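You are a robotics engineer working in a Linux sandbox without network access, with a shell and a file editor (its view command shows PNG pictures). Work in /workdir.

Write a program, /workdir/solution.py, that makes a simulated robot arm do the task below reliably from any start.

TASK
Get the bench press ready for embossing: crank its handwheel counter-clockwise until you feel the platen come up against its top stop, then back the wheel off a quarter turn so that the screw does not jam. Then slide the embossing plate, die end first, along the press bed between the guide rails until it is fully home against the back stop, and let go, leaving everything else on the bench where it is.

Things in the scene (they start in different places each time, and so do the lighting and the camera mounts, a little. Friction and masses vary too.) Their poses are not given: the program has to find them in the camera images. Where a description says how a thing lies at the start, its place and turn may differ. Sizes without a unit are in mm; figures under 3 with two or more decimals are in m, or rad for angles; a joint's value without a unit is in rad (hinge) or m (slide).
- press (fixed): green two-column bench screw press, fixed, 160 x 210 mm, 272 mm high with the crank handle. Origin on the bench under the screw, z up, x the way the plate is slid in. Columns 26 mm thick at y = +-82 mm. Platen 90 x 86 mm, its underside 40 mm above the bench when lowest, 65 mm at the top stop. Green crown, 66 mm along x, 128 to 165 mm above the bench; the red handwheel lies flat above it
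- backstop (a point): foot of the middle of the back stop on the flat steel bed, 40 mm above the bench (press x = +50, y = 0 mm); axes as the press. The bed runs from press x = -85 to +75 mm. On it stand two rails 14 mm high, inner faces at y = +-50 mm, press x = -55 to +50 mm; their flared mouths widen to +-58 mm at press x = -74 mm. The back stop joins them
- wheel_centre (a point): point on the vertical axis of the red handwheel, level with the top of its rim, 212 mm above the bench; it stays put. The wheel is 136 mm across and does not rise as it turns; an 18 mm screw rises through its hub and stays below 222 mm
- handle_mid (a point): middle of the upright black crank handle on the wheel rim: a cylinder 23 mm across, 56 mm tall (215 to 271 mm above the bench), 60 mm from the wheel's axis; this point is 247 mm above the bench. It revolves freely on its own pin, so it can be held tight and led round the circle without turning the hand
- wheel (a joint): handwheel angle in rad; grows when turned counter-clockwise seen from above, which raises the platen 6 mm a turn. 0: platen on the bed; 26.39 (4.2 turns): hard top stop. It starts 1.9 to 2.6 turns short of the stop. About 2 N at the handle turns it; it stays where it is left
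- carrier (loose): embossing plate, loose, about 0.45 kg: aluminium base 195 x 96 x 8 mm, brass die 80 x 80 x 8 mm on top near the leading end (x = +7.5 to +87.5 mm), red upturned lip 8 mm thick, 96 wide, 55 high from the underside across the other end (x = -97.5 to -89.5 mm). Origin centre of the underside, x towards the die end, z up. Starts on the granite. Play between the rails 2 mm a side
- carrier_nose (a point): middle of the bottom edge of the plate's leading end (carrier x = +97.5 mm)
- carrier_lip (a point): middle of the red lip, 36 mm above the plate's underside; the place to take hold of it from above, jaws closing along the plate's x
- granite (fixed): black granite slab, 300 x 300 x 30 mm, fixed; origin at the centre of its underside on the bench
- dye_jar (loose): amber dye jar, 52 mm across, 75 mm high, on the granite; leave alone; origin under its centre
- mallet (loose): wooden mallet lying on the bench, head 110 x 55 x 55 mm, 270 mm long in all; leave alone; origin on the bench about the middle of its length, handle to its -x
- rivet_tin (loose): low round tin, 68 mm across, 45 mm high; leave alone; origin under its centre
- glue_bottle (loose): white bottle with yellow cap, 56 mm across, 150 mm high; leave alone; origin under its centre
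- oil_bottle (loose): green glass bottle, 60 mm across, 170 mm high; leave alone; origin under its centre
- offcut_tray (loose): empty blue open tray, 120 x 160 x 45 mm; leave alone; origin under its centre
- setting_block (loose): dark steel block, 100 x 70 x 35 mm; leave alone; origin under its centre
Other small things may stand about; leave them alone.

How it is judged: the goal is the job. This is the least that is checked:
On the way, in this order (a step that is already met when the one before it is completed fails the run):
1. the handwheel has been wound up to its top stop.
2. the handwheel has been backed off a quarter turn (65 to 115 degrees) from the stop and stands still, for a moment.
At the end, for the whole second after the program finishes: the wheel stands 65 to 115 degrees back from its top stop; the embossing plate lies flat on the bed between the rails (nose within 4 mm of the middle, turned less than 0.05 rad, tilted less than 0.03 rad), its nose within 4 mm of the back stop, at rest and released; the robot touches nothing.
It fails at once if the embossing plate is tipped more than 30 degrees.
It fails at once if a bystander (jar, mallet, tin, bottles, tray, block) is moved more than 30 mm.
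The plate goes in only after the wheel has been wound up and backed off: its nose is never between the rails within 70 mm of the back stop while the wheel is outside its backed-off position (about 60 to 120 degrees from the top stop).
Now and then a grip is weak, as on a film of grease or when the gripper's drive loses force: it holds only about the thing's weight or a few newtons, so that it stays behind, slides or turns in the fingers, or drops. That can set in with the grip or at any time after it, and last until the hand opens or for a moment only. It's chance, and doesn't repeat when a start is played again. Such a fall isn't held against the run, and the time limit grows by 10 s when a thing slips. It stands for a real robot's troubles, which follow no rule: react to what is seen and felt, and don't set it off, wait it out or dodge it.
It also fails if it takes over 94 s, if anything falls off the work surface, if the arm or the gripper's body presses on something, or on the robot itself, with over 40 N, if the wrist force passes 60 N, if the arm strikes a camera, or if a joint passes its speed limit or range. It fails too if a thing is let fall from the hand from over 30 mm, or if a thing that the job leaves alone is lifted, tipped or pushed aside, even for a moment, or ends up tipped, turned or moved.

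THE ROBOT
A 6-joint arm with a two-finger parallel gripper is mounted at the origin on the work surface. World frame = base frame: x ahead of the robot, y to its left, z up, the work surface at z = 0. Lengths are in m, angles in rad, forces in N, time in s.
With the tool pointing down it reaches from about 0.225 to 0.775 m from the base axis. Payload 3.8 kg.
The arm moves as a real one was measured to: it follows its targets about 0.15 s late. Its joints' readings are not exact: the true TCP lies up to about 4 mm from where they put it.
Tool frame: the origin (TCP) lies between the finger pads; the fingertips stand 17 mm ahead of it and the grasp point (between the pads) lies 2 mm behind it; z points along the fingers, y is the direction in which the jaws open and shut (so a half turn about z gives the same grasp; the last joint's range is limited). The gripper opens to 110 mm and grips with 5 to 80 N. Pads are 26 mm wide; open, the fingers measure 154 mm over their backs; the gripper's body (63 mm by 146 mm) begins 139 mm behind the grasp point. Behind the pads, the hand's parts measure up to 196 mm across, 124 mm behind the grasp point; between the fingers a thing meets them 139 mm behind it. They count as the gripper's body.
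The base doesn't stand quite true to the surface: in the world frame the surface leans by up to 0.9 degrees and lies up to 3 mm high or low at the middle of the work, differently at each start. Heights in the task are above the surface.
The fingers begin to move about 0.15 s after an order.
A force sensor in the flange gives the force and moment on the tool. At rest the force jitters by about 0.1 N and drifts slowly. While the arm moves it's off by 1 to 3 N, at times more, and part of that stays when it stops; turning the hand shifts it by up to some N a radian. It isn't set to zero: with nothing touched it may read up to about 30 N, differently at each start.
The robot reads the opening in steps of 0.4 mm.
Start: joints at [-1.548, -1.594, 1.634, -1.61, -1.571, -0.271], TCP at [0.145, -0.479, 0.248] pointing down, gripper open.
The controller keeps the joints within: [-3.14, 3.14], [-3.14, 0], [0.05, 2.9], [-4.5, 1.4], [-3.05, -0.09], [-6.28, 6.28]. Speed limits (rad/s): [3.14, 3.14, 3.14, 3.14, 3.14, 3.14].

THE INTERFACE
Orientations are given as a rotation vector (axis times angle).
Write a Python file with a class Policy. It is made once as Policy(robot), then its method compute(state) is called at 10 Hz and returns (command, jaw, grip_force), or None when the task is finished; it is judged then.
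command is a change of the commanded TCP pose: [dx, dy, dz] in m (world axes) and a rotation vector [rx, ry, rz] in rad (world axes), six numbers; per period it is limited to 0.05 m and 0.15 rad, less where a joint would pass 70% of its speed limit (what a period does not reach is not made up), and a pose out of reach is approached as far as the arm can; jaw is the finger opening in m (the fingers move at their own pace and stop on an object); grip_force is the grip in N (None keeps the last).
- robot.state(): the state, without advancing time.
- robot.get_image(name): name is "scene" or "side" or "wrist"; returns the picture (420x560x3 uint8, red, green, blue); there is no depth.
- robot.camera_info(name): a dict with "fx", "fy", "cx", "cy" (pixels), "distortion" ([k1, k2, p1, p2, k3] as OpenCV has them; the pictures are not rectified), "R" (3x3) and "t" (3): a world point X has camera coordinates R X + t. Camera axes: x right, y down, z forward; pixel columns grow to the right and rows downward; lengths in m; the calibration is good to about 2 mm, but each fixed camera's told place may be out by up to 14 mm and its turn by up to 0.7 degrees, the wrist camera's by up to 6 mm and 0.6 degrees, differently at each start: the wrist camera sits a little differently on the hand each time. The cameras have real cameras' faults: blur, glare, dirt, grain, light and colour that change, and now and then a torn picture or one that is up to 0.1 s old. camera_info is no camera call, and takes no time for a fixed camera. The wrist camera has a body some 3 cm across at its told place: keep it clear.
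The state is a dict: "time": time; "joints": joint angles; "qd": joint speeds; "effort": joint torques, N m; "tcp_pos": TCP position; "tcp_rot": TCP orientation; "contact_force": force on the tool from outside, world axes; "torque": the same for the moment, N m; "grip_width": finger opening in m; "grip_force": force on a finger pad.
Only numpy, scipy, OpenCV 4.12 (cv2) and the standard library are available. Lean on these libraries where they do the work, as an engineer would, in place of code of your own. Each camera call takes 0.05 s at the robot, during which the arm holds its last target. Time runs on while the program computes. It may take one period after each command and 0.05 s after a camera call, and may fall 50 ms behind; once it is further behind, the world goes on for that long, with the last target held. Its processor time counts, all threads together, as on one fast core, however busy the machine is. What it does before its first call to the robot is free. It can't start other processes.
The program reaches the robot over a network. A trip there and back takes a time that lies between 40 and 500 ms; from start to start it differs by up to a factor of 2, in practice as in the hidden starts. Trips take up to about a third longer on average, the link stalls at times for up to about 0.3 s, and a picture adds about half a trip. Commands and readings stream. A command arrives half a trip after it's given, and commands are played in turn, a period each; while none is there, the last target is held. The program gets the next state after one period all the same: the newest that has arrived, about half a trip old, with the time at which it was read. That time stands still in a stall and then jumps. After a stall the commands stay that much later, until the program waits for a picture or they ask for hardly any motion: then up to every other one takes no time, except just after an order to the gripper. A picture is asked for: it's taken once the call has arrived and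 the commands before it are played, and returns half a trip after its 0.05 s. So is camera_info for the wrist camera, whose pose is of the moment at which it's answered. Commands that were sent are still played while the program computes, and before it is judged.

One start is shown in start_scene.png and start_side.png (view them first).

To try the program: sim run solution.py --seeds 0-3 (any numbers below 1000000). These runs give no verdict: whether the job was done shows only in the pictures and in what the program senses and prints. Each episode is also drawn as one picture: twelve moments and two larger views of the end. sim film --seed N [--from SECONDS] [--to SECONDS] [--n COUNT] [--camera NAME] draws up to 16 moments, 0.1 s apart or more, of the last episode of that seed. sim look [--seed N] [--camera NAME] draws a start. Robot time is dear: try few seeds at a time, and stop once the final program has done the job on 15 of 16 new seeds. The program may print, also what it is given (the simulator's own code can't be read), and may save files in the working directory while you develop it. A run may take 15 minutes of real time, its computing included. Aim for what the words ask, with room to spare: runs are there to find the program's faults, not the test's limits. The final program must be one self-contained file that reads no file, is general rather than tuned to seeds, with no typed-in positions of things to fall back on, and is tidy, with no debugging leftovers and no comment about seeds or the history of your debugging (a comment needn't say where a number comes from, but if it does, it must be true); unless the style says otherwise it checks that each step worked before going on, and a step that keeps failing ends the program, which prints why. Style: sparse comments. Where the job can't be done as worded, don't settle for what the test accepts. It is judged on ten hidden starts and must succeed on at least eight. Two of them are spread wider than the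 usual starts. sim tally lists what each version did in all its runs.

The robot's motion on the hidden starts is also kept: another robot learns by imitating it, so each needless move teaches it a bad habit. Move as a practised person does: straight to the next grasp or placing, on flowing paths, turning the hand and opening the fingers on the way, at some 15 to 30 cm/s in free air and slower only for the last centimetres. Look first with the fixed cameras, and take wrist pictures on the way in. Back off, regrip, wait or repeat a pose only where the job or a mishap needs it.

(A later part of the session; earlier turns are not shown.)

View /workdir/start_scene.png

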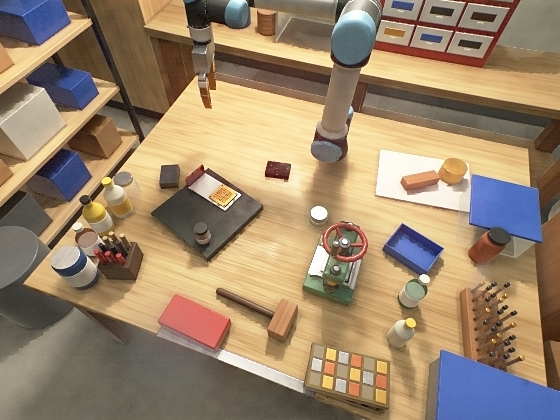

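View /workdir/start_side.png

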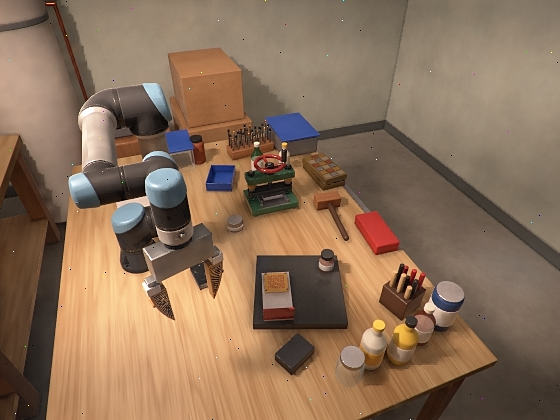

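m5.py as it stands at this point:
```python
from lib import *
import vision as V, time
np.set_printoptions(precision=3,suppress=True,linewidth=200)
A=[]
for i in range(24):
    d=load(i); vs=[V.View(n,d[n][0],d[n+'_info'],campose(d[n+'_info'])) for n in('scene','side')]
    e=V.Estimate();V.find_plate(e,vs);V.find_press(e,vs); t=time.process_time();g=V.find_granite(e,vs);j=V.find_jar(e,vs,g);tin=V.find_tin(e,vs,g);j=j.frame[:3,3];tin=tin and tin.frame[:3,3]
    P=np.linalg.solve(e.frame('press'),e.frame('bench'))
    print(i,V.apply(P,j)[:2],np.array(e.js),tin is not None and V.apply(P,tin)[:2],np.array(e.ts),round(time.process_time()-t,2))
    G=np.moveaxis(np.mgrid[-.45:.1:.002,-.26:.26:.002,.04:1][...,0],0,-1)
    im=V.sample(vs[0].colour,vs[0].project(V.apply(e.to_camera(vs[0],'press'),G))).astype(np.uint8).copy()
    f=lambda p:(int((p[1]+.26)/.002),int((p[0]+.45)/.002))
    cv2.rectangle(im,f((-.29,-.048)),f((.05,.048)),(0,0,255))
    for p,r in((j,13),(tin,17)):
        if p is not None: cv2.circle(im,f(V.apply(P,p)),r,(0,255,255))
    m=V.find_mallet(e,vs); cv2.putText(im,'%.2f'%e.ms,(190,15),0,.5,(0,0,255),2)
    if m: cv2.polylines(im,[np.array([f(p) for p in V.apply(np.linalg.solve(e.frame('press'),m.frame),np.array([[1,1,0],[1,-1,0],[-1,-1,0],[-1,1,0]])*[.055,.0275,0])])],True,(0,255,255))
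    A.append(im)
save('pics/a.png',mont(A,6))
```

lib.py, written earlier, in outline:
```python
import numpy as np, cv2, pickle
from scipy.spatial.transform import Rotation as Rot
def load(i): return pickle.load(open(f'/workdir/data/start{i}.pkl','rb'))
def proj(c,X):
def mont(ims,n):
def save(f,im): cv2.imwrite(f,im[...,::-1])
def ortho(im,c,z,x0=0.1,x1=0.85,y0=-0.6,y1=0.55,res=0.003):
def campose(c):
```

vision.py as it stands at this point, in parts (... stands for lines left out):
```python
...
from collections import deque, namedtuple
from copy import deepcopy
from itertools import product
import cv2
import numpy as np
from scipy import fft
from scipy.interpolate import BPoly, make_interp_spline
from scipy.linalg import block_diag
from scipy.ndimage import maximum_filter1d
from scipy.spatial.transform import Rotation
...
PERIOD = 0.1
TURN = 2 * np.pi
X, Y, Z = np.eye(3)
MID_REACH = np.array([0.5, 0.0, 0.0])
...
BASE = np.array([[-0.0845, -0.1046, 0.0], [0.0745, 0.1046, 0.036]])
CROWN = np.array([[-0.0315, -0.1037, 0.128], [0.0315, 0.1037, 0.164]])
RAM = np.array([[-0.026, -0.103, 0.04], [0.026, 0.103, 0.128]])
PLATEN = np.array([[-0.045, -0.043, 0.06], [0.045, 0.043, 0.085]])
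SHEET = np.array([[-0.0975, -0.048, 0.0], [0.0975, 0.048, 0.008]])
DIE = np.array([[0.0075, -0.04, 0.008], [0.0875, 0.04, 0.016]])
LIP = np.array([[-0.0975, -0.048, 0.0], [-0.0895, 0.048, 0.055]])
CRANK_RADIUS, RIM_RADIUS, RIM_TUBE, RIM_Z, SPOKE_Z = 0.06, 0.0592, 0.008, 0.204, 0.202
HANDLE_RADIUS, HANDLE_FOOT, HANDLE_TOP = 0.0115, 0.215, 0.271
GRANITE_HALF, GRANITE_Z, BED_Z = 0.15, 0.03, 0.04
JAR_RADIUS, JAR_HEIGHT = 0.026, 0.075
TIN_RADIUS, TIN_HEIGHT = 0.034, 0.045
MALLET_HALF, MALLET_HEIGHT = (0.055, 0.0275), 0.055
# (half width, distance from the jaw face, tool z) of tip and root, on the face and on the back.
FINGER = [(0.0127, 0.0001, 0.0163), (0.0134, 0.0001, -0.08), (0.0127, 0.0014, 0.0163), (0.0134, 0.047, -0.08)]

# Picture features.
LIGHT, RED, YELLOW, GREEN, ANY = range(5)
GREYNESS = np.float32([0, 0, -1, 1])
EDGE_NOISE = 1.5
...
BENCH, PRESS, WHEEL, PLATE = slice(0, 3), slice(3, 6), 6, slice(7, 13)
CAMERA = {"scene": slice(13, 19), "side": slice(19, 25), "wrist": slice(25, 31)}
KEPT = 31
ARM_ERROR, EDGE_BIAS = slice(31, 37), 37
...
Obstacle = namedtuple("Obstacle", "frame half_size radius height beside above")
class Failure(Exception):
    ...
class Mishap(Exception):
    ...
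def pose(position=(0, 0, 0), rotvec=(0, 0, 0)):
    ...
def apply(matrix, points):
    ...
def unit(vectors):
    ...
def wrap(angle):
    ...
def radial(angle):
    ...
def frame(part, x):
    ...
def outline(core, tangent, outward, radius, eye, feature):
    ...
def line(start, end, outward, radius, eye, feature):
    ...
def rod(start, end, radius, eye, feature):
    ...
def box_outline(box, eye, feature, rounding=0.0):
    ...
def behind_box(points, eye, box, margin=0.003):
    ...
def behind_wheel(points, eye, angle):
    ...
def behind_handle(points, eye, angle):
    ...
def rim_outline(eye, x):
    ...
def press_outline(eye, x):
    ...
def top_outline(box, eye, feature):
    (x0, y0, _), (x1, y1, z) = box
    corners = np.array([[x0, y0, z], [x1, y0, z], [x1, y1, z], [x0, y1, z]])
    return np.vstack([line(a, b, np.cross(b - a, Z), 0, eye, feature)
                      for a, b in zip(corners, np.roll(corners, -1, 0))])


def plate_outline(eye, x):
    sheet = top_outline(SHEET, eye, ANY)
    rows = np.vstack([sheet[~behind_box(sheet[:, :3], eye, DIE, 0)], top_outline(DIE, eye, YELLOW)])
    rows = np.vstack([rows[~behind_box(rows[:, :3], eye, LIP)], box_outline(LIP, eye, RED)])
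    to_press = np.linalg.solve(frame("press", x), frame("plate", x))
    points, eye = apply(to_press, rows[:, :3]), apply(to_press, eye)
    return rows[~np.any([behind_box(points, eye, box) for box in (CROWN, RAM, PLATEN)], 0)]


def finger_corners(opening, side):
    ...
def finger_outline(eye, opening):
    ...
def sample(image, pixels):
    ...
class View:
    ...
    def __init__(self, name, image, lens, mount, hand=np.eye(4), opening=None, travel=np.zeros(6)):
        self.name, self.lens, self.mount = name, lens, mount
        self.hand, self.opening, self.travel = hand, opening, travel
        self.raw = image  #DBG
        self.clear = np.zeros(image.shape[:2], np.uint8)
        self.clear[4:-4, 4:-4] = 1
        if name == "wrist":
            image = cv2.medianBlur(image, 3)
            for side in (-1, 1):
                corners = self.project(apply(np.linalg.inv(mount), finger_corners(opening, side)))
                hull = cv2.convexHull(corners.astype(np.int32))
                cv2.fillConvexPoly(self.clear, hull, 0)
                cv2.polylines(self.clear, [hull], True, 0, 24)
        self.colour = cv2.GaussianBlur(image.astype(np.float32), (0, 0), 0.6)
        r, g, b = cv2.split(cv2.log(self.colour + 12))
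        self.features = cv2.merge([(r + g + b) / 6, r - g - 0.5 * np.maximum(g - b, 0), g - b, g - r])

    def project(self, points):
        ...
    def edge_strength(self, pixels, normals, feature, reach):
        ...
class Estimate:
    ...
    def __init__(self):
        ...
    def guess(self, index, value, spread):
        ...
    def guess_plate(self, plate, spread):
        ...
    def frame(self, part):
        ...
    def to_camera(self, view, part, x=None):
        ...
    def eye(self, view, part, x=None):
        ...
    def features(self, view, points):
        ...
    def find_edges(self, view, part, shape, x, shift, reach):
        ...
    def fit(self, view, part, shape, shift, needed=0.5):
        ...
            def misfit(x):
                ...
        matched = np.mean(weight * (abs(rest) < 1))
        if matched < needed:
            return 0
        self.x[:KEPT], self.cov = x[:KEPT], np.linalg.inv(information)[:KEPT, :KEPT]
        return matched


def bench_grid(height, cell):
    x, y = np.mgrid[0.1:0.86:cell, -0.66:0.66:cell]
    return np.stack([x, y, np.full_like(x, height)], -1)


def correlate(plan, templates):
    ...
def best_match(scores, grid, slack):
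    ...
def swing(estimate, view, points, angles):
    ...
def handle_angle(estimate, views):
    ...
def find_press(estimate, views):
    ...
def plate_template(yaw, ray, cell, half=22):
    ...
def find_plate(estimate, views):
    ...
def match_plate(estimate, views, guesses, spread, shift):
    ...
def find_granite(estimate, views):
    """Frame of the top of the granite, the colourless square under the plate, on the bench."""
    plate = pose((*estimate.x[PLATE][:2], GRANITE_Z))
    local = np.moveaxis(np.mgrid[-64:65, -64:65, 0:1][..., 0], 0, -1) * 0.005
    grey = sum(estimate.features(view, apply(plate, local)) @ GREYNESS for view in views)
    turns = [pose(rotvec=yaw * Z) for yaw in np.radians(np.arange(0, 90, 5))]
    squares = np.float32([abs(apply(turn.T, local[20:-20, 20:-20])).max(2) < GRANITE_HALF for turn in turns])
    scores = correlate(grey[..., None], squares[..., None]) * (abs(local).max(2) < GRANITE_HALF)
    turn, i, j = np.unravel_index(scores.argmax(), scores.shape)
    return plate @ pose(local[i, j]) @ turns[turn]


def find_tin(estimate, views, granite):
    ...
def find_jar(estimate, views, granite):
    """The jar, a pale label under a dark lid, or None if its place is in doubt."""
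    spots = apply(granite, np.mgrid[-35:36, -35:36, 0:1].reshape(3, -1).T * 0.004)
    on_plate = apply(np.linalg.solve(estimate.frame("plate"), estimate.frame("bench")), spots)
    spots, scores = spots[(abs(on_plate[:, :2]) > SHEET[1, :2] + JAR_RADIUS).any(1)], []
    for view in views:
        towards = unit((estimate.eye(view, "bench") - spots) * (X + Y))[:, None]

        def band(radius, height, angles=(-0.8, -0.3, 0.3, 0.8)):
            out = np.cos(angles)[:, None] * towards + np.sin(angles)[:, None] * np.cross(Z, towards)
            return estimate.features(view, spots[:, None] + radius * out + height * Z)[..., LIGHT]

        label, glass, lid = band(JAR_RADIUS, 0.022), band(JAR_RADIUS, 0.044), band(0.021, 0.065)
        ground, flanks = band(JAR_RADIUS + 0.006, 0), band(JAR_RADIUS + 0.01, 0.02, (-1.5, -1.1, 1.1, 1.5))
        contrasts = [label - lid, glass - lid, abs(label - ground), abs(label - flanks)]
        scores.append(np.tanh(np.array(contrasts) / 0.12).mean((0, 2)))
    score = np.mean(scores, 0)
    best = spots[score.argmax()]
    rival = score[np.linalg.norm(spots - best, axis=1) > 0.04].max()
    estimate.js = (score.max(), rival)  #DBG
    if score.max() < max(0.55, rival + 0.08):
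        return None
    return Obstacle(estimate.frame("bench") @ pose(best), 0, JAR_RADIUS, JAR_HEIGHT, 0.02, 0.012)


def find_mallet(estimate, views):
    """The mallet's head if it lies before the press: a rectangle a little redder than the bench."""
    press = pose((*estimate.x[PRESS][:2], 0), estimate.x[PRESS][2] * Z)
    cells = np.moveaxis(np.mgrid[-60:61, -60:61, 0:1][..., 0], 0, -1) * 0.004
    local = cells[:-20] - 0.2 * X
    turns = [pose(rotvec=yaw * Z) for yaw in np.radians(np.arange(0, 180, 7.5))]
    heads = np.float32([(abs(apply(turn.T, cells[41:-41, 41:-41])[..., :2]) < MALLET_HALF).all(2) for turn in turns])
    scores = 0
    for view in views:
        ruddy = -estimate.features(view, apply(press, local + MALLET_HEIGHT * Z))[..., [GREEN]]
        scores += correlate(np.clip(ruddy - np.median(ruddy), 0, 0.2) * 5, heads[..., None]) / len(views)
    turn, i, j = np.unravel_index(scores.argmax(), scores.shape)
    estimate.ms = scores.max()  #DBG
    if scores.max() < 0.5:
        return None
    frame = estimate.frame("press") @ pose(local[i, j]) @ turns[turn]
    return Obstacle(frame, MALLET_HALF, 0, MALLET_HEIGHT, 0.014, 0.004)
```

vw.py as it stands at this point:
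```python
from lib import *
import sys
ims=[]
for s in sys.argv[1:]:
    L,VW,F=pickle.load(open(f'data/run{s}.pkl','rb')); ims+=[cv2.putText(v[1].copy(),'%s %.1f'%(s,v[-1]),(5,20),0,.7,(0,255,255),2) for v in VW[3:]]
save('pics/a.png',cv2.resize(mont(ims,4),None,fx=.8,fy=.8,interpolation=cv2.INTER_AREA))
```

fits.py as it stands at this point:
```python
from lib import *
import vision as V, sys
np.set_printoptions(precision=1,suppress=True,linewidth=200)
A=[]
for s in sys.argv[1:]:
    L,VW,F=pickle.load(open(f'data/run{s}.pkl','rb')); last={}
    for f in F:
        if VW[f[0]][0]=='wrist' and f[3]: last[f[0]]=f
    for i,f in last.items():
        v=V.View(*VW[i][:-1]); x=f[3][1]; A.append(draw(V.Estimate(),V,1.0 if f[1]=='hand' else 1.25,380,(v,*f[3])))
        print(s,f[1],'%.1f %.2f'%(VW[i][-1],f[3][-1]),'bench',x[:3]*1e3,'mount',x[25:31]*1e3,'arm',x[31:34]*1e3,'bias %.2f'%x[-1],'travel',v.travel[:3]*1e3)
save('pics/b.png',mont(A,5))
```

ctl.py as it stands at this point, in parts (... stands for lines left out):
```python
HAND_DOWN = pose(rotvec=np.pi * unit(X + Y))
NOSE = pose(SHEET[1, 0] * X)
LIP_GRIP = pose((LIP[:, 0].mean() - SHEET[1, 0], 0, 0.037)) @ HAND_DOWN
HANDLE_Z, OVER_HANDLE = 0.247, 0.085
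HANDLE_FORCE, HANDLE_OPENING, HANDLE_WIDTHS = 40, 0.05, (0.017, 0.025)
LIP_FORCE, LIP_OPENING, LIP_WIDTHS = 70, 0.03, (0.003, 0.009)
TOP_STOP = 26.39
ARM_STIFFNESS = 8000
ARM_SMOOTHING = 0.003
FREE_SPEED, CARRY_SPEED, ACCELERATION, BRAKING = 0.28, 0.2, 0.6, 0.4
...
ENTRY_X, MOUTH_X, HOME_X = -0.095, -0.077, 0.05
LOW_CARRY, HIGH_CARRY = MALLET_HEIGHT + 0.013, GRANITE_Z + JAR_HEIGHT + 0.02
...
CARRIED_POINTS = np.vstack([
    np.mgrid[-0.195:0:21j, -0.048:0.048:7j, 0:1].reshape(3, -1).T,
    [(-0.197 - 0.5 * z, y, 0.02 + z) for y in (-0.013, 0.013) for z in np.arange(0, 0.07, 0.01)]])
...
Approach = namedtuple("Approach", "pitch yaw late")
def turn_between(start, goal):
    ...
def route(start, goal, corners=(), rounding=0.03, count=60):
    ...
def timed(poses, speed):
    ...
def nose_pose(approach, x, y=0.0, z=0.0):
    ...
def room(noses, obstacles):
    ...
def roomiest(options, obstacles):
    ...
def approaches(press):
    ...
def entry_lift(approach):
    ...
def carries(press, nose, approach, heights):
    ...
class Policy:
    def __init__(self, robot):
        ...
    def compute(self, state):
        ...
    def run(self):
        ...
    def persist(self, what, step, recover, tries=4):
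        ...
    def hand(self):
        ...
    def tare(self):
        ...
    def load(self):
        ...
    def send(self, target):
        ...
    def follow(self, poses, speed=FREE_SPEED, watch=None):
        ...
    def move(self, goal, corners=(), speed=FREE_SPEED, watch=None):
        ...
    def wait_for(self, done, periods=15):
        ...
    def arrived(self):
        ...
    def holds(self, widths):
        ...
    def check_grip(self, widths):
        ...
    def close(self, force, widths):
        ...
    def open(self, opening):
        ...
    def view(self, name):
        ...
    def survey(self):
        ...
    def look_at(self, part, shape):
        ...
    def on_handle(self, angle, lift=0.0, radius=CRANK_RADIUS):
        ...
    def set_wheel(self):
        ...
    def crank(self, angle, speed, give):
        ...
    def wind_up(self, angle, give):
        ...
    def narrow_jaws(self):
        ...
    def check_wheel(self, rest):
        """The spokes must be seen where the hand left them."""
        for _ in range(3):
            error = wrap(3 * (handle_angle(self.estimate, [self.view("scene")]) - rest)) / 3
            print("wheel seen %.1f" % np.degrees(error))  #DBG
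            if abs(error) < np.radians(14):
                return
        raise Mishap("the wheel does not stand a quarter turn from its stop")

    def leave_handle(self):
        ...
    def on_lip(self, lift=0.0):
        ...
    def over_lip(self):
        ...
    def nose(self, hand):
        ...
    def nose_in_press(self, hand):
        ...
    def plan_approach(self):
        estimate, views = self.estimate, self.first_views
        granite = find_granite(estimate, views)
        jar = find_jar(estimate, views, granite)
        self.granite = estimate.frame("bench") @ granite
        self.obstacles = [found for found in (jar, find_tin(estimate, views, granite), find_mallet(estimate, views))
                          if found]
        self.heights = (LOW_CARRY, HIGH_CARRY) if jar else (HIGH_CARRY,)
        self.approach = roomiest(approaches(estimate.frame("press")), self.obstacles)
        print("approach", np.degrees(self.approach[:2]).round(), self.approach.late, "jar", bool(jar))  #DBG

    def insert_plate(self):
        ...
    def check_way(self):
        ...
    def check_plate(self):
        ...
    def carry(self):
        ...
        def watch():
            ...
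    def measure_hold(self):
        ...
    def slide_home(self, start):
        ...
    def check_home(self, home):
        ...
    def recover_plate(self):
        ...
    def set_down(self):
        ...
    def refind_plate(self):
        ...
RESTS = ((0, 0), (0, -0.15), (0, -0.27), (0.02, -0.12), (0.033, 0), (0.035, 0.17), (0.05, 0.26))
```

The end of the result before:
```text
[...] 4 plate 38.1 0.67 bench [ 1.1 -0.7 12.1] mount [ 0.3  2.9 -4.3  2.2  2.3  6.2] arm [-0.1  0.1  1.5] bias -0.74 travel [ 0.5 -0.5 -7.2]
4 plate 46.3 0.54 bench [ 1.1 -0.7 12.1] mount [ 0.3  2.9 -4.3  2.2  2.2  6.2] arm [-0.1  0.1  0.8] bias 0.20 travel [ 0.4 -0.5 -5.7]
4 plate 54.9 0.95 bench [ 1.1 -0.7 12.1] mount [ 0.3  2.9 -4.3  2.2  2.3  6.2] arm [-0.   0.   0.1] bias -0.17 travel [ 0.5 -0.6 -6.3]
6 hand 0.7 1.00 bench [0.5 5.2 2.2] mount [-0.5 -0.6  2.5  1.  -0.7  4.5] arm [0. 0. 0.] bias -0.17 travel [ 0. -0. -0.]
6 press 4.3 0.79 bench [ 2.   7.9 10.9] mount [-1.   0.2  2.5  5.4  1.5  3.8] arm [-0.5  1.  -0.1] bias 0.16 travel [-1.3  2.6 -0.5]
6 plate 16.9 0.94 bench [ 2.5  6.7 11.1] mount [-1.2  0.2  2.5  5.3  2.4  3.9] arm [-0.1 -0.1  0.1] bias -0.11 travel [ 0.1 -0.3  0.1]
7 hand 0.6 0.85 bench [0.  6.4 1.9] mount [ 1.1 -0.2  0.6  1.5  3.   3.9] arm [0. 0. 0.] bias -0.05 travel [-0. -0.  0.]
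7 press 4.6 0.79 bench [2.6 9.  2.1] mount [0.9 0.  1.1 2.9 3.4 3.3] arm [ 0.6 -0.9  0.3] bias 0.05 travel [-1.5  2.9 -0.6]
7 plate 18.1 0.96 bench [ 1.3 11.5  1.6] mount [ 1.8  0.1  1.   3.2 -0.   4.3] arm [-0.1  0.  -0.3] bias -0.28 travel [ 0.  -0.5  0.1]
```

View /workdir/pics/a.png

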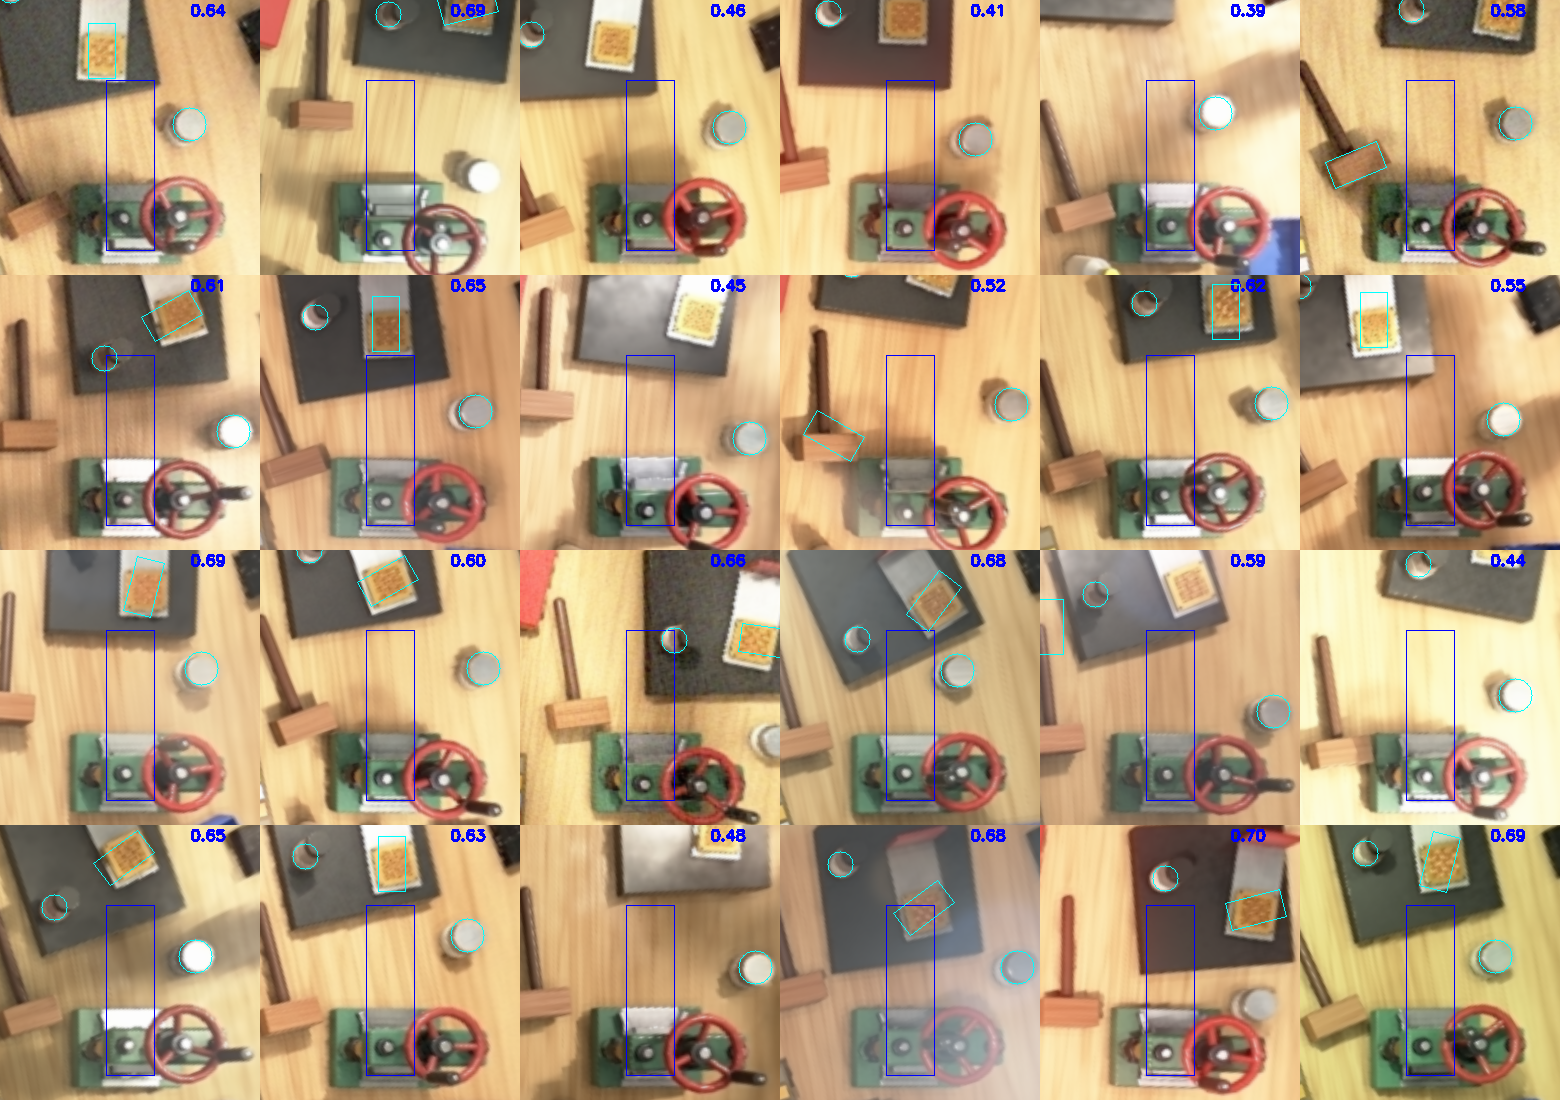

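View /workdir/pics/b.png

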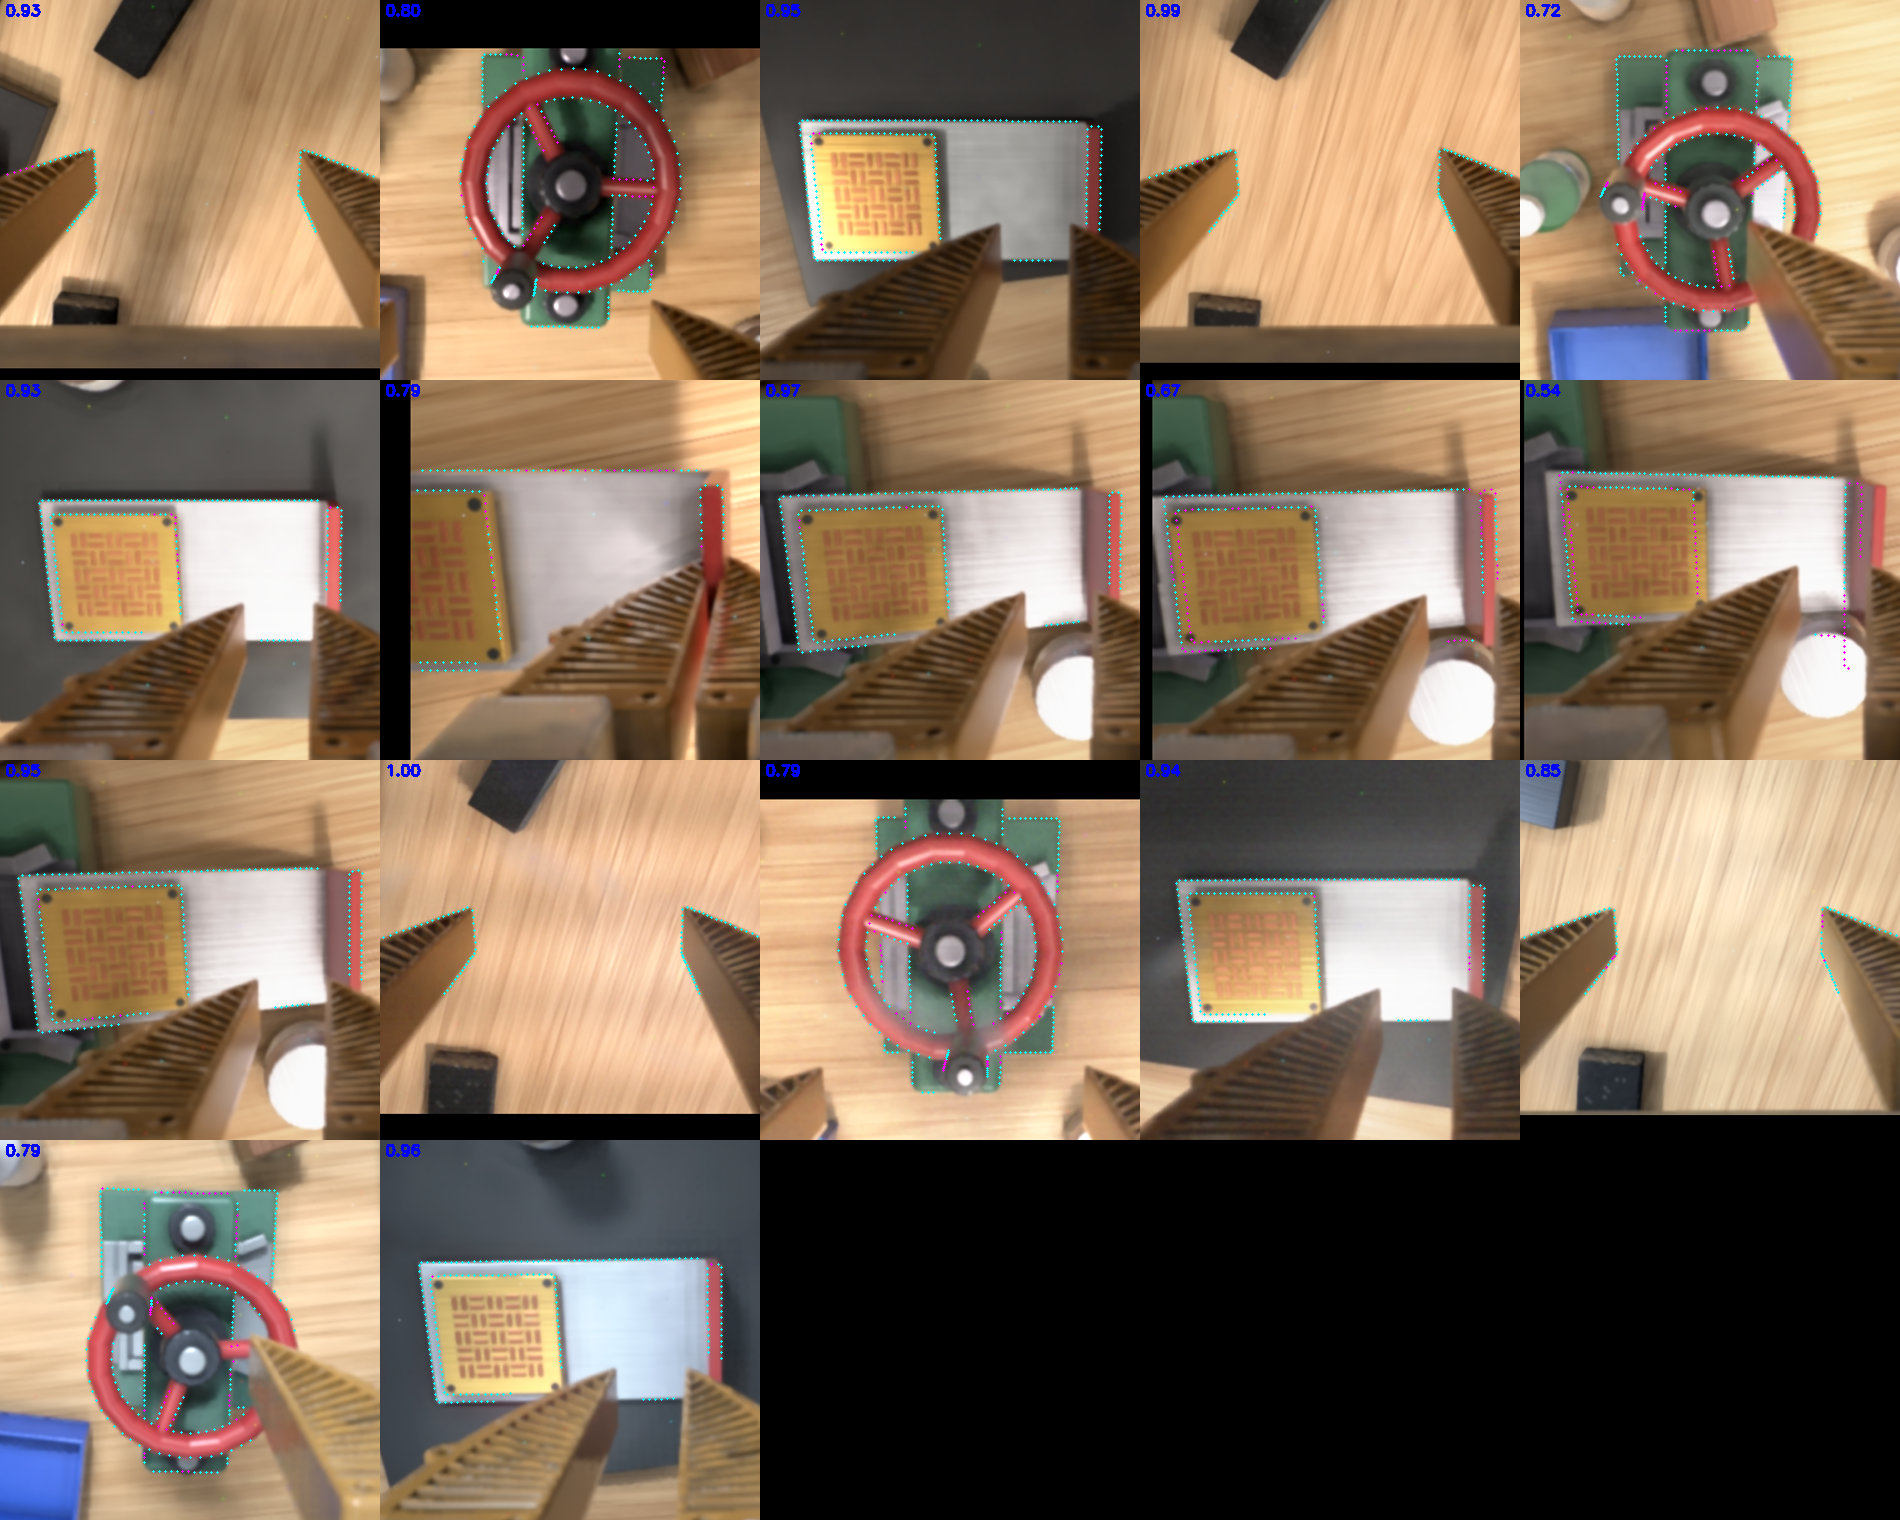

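```bash
cd /workdir; python3 - <<'E'
s=open('vision.py').read()
a=s.index("def find_mallet")
s=s[:a]+'''def find_mallet(estimate, views, granite):
    """The mallet's head if it lies before the press; the mallet is a little redder than the bench."""
    press = pose((*estimate.x[PRESS][:2], MALLET_HEIGHT / 2), estimate.x[PRESS][2] * Z)
    cells = square_grid(64, 0.005)
    spots = apply(press, cells - 0.2 * X)
    bare = abs(apply(np.linalg.inv(granite), spots)).max(2) > GRANITE_HALF + 0.02
    ruddy = [estimate.features(view, spots)[..., RED] for view in views]
    ruddy = np.min([level - np.median(level[bare]) for level in ruddy], 0)
    ruddy = np.clip(ruddy / 0.15, 0, 1) * (bare & (cv2.dilate(ruddy, np.ones((7, 7))) < 0.45))
    turns = [pose(rotvec=yaw * Z) for yaw in np.radians(np.arange(0, 360, 7.5))]
    x, y, _ = np.moveaxis([apply(turn.T, square_grid(20, 0.005)) for turn in turns], 3, 0)
    mallets = (abs(x) < MALLET_HALF[0]) & (abs(y) < MALLET_HALF[1]) | (x < 0) & (abs(y) < 0.012)
    scores = correlate(ruddy[..., None], np.float32(mallets)[..., None]) * (abs(cells).max(2) < 0.24)
    turn, i, j = np.unravel_index(scores.argmax(), scores.shape)
    estimate.ms = scores.max()  #DBG
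    if scores.max() < 0.65:
        return None
    head = estimate.frame("press") @ pose(cells[i, j] - 0.2 * X) @ turns[turn]
    return Obstacle(head, MALLET_HALF, 0, MALLET_HEIGHT, 0.014, 0.004)
'''
s=s.replace("(0.055, 0.0275), 0.055","(0.0275, 0.055), 0.055")
s=s.replace("np.moveaxis(np.mgrid[-64:65, -64:65, 0:1][..., 0], 0, -1) * 0.005","square_grid(64, 0.005)")
s=s.replace("np.mgrid[-35:36, -35:36, 0:1].reshape(3, -1).T * 0.004","square_grid(35, 0.004).reshape(-1, 3)")
s=s.replace("def bench_grid",'''def square_grid(half, cell):
    x, y = np.mgrid[-half:half + 1, -half:half + 1] * cell
    return np.stack([x, y, np.zeros_like(x)], -1)


def bench_grid''')
open('vision.py','w').write(s)
E
OPENBLAS_NUM_THREADS=1 python3 m5.py | tail -2
cat > m6.py <<'E'
from lib import *
import vision as V
A=[]
for s in (4,5,6,7):
    L,VW,F=pickle.load(open(f'data/run{s}.pkl','rb'))
    f=[f for f in F if VW[f[0]][0]=='wrist' and f[1]=='plate'][0]; v=V.View(*VW[f[0]][:-1])
    G=V.square_grid(225,.0002)+[.0475,0,.016]
    im=V.sample(v.colour,v.project(V.apply(V.Estimate().to_camera(v,'plate',f[3][1]),G))); A.append(im.astype(np.uint8))
    o=[]
    for a in(-1,1):
        for b in(-1,1):
            m=np.hypot(G[...,0]-.0475-a*.034,G[...,1]-b*.034)<.0045; r=im[...,0][m]; k=r<(r.min()+np.percentile(r,80))/2
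            o.append((*((G[m][k].mean(0)[:2]-[.0475,0])*1e3),np.sqrt(k.sum()/np.pi)*.2))
    print(np.round(o,1).tolist())
save('pics/b.png',mont(A,4))
E
python3 m6.py
```

View /workdir/pics/a.png

```text
0 [-0.472 -0.238] [0.993 0.689] [-0.2   0.12] [0.925 0.284] 0.04
[[-34.7, -35.1, 2.7], [-34.9, 35.6, 2.8], [35.5, -35.0, 2.8], [35.5, 35.2, 2.6]]
[[-35.2, -35.1, 2.8], [-35.1, 35.5, 3.1], [35.0, -35.3, 2.7], [35.0, 34.9, 2.2]]
[[-35.0, -35.1, 2.6], [-35.1, 35.1, 2.3], [35.5, -35.0, 2.8], [35.4, 35.3, 2.6]]
[[-35.0, -34.4, 2.7], [-35.1, 35.7, 2.7], [35.3, -34.3, 2.7], [35.2, 35.6, 2.7]]
Traceback (most recent call last):
  File "/workdir/m5.py", line 16, in <module>
    m=V.find_mallet(e,vs); cv2.putText(im,'%.2f'%e.ms,(190,15),0,.5,(0,0,255),2)
TypeError: find_mallet() missing 1 required positional argument: 'granite'
```

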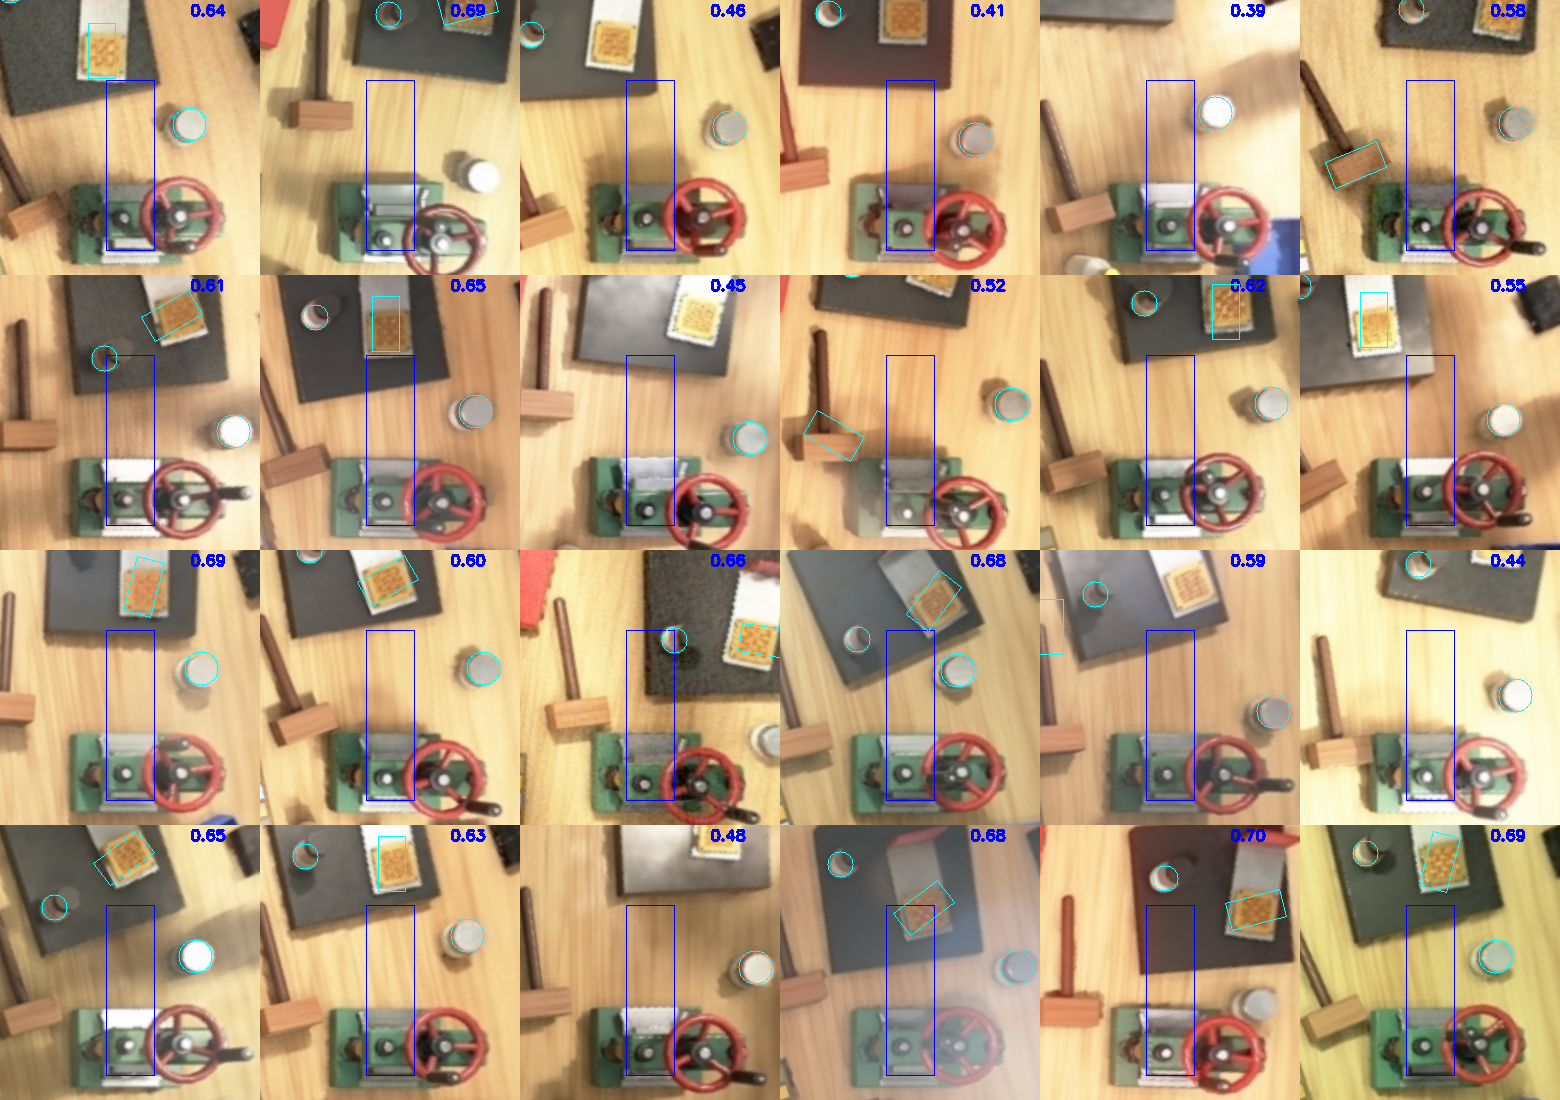

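```bash
cd /workdir; python3 - <<'E'
s=open('vision.py').read()
old=s[s.index("    sheet = top_outline(SHEET"):s.index("    rows = np.vstack([rows[~behind_box(rows[:, :3], eye, LIP)]")]
s=s.replace(old,'''    sheet = top_outline(SHEET, eye, ANY)
    rows = np.vstack([sheet[~behind_box(sheet[:, :3], eye, DIE, 0)], die_outline(eye)])
''')
s=s.replace("def plate_outline",'''def die_outline(eye):
    """From close by, the corner screws stand in for the edges at which a side face shows."""
    rows = top_outline(DIE, eye, YELLOW)
    if np.linalg.norm(eye) > 0.6:
        return rows
    facing = (np.cross(rows[:, 3:6], Z) * unit(eye - rows[:, :3])).sum(1)
    out = radial(np.linspace(0, TURN, 12, endpoint=False))
    screws = [outline(centre + SCREW_RADIUS * out, np.cross(Z, out), -out, 0, eye, LIGHT) for centre in SCREWS]
    return np.vstack([rows[facing < 0.12], *screws])


def plate_outline''')
s=s.replace("CRANK_RADIUS, RIM_RADIUS","SCREWS, SCREW_RADIUS = list(product((0.0125, 0.0825), (-0.035, 0.035), (0.016,))), 0.0027\nCRANK_RADIUS, RIM_RADIUS",1)
s=s.replace("True, 0, 24)","True, 0, 20)")
open('vision.py','w').write(s)
s=open('ctl.py').read()
s=s.replace('''        self.obstacles = [found for found in (jar, find_tin(estimate, views, granite), find_mallet(estimate, views))
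                          if found]
''','''        self.obstacles = [found for found in (jar, tin, mallet) if found]
''').replace("jar = find_jar(estimate, views, granite)","jar, tin, mallet = (find(estimate, views, granite) for find in (find_jar, find_tin, find_mallet))")
s=s.replace('''            error = wrap(3 * (handle_angle(self.estimate, [self.view("scene")]) - rest)) / 3
''','''            view, seen = self.view("scene"), deepcopy(self.estimate)
            seen.guess(WHEEL, rest + wrap(3 * (handle_angle(seen, [view]) - rest)) / 3, 0.1)
            seen.fit(view, "press", press_outline, 0, 0.35)
            error = seen.x[WHEEL] - rest
''')
open('ctl.py','w').write(s)
E
sed -i 's/find_mallet(e,vs)/find_mallet(e,vs,g)/' m5.py; sed -i 's/%100==0/%20==0/' rec.py; rm pics/a.png; OPENBLAS_NUM_THREADS=1 python3 m5.py | tail -1
```

View /workdir/pics/a.png

```text
23 [-0.394 -0.129] [0.995 0.587] [-0.188  0.132] [0.913 0.308] 0.04
```

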